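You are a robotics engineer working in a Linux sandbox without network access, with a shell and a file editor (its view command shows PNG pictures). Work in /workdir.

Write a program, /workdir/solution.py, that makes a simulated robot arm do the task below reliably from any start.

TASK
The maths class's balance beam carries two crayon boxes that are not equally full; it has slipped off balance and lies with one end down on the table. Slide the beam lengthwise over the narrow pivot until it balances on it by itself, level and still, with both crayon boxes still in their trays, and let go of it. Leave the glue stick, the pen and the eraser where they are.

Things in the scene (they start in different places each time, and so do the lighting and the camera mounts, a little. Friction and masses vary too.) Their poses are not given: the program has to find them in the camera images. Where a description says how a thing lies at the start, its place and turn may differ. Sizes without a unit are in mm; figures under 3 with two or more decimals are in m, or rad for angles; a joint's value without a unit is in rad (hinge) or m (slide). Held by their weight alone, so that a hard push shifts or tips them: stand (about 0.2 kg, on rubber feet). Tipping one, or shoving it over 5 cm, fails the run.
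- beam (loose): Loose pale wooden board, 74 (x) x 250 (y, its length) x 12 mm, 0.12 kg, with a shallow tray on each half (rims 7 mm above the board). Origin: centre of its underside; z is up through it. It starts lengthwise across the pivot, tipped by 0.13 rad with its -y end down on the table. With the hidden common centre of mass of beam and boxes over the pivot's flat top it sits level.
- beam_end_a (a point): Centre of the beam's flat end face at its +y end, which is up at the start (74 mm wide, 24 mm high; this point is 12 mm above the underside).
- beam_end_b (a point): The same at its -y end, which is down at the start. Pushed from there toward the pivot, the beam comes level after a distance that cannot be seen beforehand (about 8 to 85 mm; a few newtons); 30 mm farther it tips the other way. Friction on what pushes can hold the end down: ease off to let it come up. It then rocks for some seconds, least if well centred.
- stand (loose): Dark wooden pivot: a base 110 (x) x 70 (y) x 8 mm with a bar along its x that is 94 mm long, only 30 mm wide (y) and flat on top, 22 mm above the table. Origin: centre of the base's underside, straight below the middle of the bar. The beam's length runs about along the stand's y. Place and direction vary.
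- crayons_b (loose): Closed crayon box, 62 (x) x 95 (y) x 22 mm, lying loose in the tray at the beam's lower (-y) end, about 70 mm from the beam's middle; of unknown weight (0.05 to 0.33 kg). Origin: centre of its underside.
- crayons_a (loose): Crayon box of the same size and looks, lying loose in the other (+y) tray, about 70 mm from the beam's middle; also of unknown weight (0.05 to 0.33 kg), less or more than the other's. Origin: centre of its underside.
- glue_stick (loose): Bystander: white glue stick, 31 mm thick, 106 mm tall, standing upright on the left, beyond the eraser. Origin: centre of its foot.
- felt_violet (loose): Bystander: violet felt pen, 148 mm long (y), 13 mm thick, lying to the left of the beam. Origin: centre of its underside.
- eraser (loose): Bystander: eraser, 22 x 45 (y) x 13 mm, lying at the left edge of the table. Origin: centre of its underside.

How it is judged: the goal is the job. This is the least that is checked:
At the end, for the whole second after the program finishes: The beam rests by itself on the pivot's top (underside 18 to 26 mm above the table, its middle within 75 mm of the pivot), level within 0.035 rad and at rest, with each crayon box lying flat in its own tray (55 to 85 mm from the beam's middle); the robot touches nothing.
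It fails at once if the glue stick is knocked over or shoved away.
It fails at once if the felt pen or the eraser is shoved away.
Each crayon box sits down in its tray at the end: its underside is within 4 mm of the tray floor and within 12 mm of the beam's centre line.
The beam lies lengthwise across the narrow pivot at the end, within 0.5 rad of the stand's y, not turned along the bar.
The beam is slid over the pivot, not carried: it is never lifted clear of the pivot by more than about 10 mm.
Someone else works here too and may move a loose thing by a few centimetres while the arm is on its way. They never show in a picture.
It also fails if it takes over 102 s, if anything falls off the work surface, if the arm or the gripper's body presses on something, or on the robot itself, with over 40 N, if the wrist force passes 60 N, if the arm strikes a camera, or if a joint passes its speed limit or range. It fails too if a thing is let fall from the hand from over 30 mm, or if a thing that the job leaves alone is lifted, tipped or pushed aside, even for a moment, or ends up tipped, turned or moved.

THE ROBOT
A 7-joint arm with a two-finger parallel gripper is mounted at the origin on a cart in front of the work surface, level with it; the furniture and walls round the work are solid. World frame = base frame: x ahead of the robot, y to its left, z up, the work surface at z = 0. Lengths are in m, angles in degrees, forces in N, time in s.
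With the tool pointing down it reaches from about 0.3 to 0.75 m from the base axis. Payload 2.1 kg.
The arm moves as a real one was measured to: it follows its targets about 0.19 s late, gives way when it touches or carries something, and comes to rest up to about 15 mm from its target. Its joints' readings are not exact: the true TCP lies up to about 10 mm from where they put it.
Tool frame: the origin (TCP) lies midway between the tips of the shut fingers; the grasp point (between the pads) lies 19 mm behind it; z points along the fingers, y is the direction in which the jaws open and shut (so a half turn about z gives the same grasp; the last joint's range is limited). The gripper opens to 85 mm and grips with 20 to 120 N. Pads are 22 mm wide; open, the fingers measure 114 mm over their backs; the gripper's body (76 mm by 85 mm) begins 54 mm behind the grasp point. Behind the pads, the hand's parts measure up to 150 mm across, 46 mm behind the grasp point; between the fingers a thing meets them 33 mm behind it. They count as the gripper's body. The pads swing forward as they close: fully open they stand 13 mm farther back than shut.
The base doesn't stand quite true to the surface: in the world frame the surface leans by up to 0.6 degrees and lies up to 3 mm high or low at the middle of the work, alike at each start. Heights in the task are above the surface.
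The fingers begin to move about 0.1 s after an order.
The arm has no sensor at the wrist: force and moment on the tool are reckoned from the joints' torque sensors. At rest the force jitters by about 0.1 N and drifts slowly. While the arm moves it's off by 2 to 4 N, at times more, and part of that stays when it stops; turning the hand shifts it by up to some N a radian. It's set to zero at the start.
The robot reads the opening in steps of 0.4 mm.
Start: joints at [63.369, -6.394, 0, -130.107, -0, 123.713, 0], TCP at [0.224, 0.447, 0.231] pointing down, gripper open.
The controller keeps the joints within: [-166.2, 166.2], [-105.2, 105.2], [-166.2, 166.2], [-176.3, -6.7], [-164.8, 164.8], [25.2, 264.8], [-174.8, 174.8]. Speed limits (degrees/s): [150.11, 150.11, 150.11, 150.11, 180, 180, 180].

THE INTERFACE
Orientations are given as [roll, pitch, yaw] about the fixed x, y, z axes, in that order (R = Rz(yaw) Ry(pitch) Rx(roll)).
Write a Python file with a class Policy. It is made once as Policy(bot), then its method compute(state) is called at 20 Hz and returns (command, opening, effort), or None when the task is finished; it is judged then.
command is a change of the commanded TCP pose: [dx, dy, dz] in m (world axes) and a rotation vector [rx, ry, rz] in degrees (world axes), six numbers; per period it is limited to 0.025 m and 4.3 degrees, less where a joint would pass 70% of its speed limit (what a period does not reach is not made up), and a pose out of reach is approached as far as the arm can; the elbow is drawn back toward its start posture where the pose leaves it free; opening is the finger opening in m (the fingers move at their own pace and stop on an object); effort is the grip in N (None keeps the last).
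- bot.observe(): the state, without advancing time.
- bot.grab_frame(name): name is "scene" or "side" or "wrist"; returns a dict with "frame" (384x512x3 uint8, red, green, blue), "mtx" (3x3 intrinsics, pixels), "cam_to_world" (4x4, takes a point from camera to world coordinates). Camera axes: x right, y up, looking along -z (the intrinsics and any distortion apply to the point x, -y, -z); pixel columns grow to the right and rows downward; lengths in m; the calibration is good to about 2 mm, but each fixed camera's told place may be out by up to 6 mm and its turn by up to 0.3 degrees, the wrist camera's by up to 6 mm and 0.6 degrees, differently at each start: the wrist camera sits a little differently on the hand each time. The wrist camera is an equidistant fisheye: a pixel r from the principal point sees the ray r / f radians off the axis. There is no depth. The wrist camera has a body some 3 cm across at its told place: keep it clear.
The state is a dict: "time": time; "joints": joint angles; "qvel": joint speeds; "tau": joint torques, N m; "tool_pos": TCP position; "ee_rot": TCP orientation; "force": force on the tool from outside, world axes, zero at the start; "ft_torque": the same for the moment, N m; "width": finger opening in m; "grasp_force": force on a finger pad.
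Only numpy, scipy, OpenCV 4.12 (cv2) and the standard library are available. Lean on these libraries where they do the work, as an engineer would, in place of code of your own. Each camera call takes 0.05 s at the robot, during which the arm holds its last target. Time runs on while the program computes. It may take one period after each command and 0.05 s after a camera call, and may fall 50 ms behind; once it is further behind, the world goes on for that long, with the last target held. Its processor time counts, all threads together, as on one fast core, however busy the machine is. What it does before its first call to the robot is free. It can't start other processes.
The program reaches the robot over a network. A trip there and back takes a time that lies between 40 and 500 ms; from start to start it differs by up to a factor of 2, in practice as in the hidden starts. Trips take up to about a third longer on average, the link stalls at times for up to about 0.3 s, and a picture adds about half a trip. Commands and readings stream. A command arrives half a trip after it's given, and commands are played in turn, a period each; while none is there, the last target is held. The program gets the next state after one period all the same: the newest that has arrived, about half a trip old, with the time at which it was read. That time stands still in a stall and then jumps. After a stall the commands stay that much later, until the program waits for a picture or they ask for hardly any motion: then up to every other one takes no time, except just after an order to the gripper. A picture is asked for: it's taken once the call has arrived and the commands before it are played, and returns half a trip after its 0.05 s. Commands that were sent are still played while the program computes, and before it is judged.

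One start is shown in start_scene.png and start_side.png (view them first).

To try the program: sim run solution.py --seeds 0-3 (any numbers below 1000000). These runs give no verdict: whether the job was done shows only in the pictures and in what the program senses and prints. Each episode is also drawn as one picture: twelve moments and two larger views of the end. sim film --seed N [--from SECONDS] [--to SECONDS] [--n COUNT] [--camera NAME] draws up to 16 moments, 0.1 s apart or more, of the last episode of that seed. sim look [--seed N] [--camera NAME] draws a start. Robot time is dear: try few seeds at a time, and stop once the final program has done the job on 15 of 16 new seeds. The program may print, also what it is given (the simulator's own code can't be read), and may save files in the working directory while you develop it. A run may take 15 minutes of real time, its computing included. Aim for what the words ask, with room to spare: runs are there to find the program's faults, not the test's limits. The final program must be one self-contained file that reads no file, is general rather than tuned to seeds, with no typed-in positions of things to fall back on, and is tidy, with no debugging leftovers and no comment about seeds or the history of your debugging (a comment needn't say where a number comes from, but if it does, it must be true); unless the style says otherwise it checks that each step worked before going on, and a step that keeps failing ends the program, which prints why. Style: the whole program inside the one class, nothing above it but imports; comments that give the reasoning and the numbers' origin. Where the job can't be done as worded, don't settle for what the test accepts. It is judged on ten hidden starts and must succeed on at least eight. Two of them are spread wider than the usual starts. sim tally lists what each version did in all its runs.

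```bash
cd /workdir; ls -la; sim --help; nproc
```

View /workdir/start_scene.png

View /workdir/start_side.png

```text
total 604
drwxr-xr-x  3 agent agent   4096 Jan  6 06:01 .
drwxr-xr-x 23 root  root    4096 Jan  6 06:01 ..
drwxr-xr-x  2 agent agent   4096 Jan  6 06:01 pics
-rw-r--r--  1 agent agent 323478 Jan  1  1970 start_scene.png
-rw-r--r--  1 agent agent 282149 Jan  1  1970 start_side.png
usage: sim [-h] {run,look,film,tally} ...

positional arguments:
  {run,look,film,tally}

options:
  -h, --help            show this help message and exit
4
```

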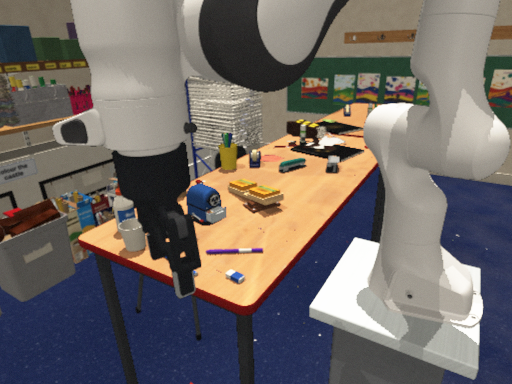

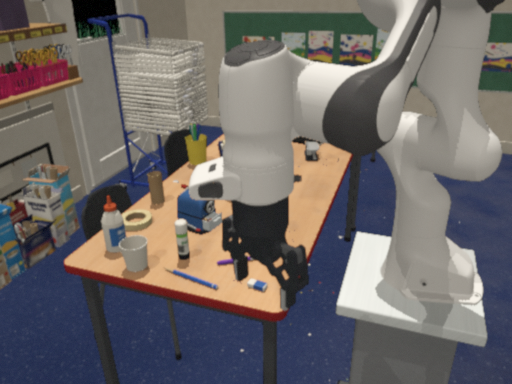

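```bash
cd /workdir; for c in run look film tally; do sim $c --help; done; ls pics; sim look --seed 0 --camera wrist; sim look --seed 1; ls pics; python3 -c "import numpy,scipy,cv2,sys;print(numpy.__version__,scipy.__version__,cv2.__version__,sys.version)"; pip list 2>/dev/null
```

```text
usage: sim run [-h] [--seeds SEEDS] [--film] program

positional arguments:
  program

options:
  -h, --help     show this help message and exit
  --seeds SEEDS
  --film
usage: sim look [-h] [--seed SEED] [--camera CAMERA]

options:
  -h, --help       show this help message and exit
  --seed SEED
  --camera CAMERA
usage: sim film [-h] [--seed SEED] [--from START] [--to STOP] [--n N]
                [--camera CAMERA]

options:
  -h, --help       show this help message and exit
  --seed SEED
  --from START
  --to STOP
  --n N
  --camera CAMERA
usage: sim tally [-h] [program]

positional arguments:
  program

options:
  -h, --help  show this help message and exit
picture: /workdir/pics/look_1.png
picture: /workdir/pics/look_2.png
look_1.png
look_2.png
2.3.5 1.16.1 4.12.0 3.13.15 (main, Aug  5 2026, 12:25:43) [GCC 15.3.0]
```

View /workdir/pics/look_1.png

View /workdir/pics/look_2.png

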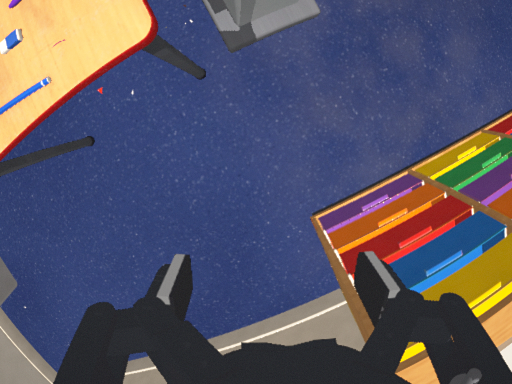

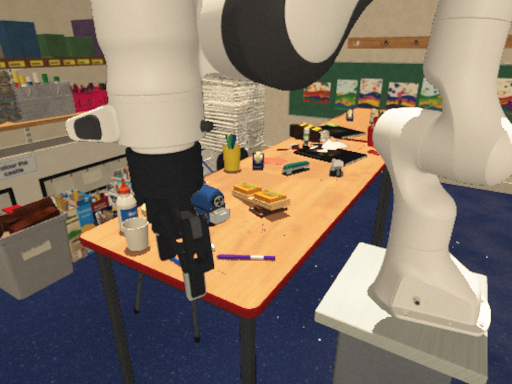

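```bash
cd /workdir; mkdir -p dev data; cat > dev/probe1.py <<'E'
import numpy as np, cv2, pickle, time
from scipy.spatial.transform import Rotation as Rot
class Policy:
    def __init__(s,bot):
        s.bot=bot; s.g=s.run(); s.st=bot.observe(); s.log=[]; s.pics=[]
        np.set_printoptions(precision=4,suppress=True)
        print(s.st)
        s.p=np.array(s.st['tool_pos']); s.R=Rot.from_euler('xyz',s.st['ee_rot'],degrees=True); s.op=0.085
    def compute(s,st):
        s.st=st; s.log.append((dict(st),s.p.copy()))
        try: c=next(s.g)
        except StopIteration:
            pickle.dump((s.log,s.pics),open('/workdir/data/p1_%d.pkl'%(time.time()%100000),'wb')); return None
        return c,s.op,None
    def move(s,p,R,T):
        p0=s.p.copy();R0=s.R; rv=(R*R0.inv()).as_rotvec(); n=int(T*20); a0=0
        for i in range(1,n+1):
            u=i/n;a=u*u*(3-2*u); d=(np.array(p)-p0)*(a-a0); s.p=s.p+d
            yield list(d)+list(np.degrees(rv*(a-a0))); a0=a
        s.R=R
        for i in range(20): yield [0]*6
    def snap(s,names):
        for n in names:
            f=s.bot.grab_frame(n); st=s.bot.observe(); s.pics.append((n,f,st)); print(n,st['time'],st['tool_pos'],s.p,st['ee_rot'],st['force'],'\n',f['mtx'],'\n',f['cam_to_world'],[k for k in f])
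    def run(s):
        s.snap(['scene','side','wrist'])
        E=lambda y,p=0:Rot.from_euler('xyz',[180,p,y],degrees=True)
        yield from s.move([0.45,0.1,0.28],E(0),3)
        s.snap(['wrist'])
        yield from s.move([0.5,-0.05,0.2],E(0),2)
        s.snap(['scene','side','wrist'])
        yield from s.move([0.5,-0.15,0.2],E(90),3)
        s.snap(['scene','side','wrist'])
E
sim run dev/probe1.py --seeds 0; ls data
```

```text
seed 0: ran (15.19 s)
  peaks (forces smoothed over 0.04 s; joint_speed as a share of its limit): {'wrist_N': 0.46, 'joint_speed': 0.28}
  printed:
    {'time': 0.0, 'joints': array([  63.369 ,   -6.4553,   -0.0244, -130.0699,   -0.    ,  123.7284,
              0.0002]), 'qvel': array([-0.1307, -0.0165, -0.0919, -0.0004,  0.0643,  0.1466, -0.0007]), 'tau': array([  0.0137, -26.651 ,  -0.0395,  22.5644,   0.6575,   2.2882,
            -0.0148]), 'tool_pos': array([0.2245, 0.4473, 0.2322]), 'ee_rot': array([-179.9973,   -0.1138,   63.3446]), 'force': array([0., 0., 0.]), 'ft_torque': array([-0.0018, -0.0012, -0.0027]), 'grasp_force': 0.0, 'width': 0.085344}
    scene 0.1917 [0.2245 0.4473 0.2322] [0.2245 0.4473 0.2322] [-179.9973   -0.114    63.3449] [-0.0319 -0.1526  0.1219] 
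     [[344.3724   0.     254.9093]
     [  0.     344.3724 196.1758]
     [  0.       0.       1.    ]] 
     [[-0.8713  0.1703 -0.4602 -0.052 ]
     [-0.4898 -0.3559  0.7959  0.6685]
     [-0.0282  0.9189  0.3935  0.4866]
     [ 0.      0.      0.      1.    ]] ['frame', 'mtx', 'cam_to_world']
    side 0.5417 [0.2245 0.4473 0.2322] [0.2245 0.4473 0.2322] [-179.9972   -0.114    63.3445] [-0.2112 -0.5826  0.0234] 
     [[437.8198   0.     252.5152]
     [  0.     437.8198 185.6138]
     [  0.       0.       1.    ]] 
     [[-0.9386  0.1414 -0.3148  0.0436]
     [-0.3447 -0.4295  0.8347  0.9193]
     [-0.0171  0.8919  0.4518  0.6649]
     [ 0.      0.      0.      1.    ]] ['frame', 'mtx', 'cam_to_world']
    wrist 0.8417 [0.2245 0.4473 0.2322] [0.2245 0.4473 0.2322] [-179.9973   -0.1139   63.3449] [-0.0528 -0.4788 -0.0937] 
     [[297.3186   0.     253.3723]
     [  0.     297.3186 192.0376]
     [  0.       0.       1.    ]] 
     [[-0.8942 -0.4249 -0.1409  0.1963]
     [ 0.4476 -0.8493 -0.2797  0.3722]
     [-0.0008 -0.3132  0.9497  0.3748]
     [ 0.      0.      0.      1.    ]] ['frame', 'mtx', 'cam_to_world']
    wrist 5.1333 [0.4523 0.0978 0.2786] [0.45 0.1  0.28] [179.8086  -1.4131   0.7815] [ 3.189  -3.2089 -0.6444] 
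     [[297.3186   0.     253.3723]
     [  0.     297.3186 192.0376]
     [  0.       0.       1.    ]] 
     [[-0.0156 -0.9423 -0.3344  0.3694]
     [ 0.9999 -0.0156 -0.0027  0.0887]
     [-0.0027 -0.3344  0.9424  0.4194]
     [ 0.      0.      0.      1.    ]] ['frame', 'mtx', 'cam_to_world']
    scene 8.4083 [ 0.4944 -0.0512  0.2016] [ 0.5  -0.05  0.2 ] [179.1913   0.4575  -0.278 ] [ 4.3038 -3.0763 -0.1335] 
     [[344.3724   0.     254.9093]
     [  0.     344.3724 196.1758]
     [  0.       0.       1.    ]] 
     [[-0.8713  0.1703 -0.4602 -0.052 ]
     [-0.4898 -0.3559  0.7959  0.6685]
     [-0.0282  0.9189  0.3935  0.4866]
     [ 0.      0.      0.      1.    ]] ['frame', 'mtx', 'cam_to_world']
    side 8.6833 [ 0.4944 -0.0513  0.2016] [ 0.5  -0.05  0.2 ] [179.187    0.4551  -0.2823] [ 4.2762 -3.1344 -0.259 ] 
     [[437.8198   0.     252.5152]
     [  0.     437.8198 185.6138]
     [  0.       0.       1.    ]] 
     [[-0.9386  0.1414 -0.3148  0.0436]
     [-0.3447 -0.4295  0.8347  0.9193]
     [-0.0171  0.8919  0.4518  0.6649]
     [ 0.      0.      0.      1.    ]] ['frame', 'mtx', 'cam_to_world']
    wrist 8.9417 [ 0.4944 -0.0513  0.2016] [ 0.5  -0.05  0.2 ] [179.1869   0.4548  -0.2819] [ 4.306  -3.1326 -0.1871] 
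     [[297.3186   0.     253.3723]
     [  0.     297.3186 192.0376]
     [  0.       0.       1.    ]] 
     [[ 0.0037 -0.9528 -0.3037  0.416 ]
     [ 0.9999 -0.001   0.0155 -0.0574]
     [-0.015  -0.3037  0.9526  0.3451]
     [ 0.      0.      0.      1.    ]] ['frame', 'mtx', 'cam_to_world']
    scene 13.2667 [ 0.4948 -0.1497  0.2009] [ 0.5  -0.15  0.2 ] [-179.7322    0.852    89.6942] [-2.5125  1.1279 -0.113 ] 
     [[344.3724   0.     254.9093]
     [  0.     344.3724 196.1758]
     [  0.       0.       1.    ]] 
     [[-0.8713  0.1703 -0.4602 -0.052 ]
     [-0.4898 -0.3559  0.7959  0.6685]
     [-0.0282  0.9189  0.3935  0.4866]
     [ 0.      0.      0.      1.    ]] ['frame', 'mtx', 'cam_to_world']
    side 13.5333 [ 0.4948 -0.1498  0.2009] [ 0.5  -0.15  0.2 ] [-179.7305    0.853    89.6913] [-3.0653  1.385   0.0358] 
     [[437.8198   0.     252.5152]
     [  0.     437.8198 185.6138]
     [  0.       0.       1.    ]] 
     [[-0.9386  0.1414 -0.3148  0.0436]
     [-0.3447 -0.4295  0.8347  0.9193]
     [-0.0171  0.8919  0.4518  0.6649]
     [ 0.      0.      0.      1.    ]] ['frame', 'mtx', 'cam_to_world']
    wrist 13.8167 [ 0.4948 -0.1498  0.2009] [ 0.5  -0.15  0.2 ] [-179.7303    0.8528   89.6922] [-2.909   1.2231 -0.0236] 
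     [[297.3186   0.     253.3723]
     [  0.     297.3186 192.0376]
     [  0.       0.       1.    ]] 
     [[-1.     -0.0053  0.0024  0.5035]
     [ 0.0044 -0.9548 -0.2972 -0.2272]
     [ 0.0039 -0.2972  0.9548  0.3448]
     [ 0.      0.      0.      1.    ]] ['frame', 'mtx', 'cam_to_world']
seed 0 drawn, picture: /workdir/pics/film_1_0.png
1 run
p1_15351.pkl
```

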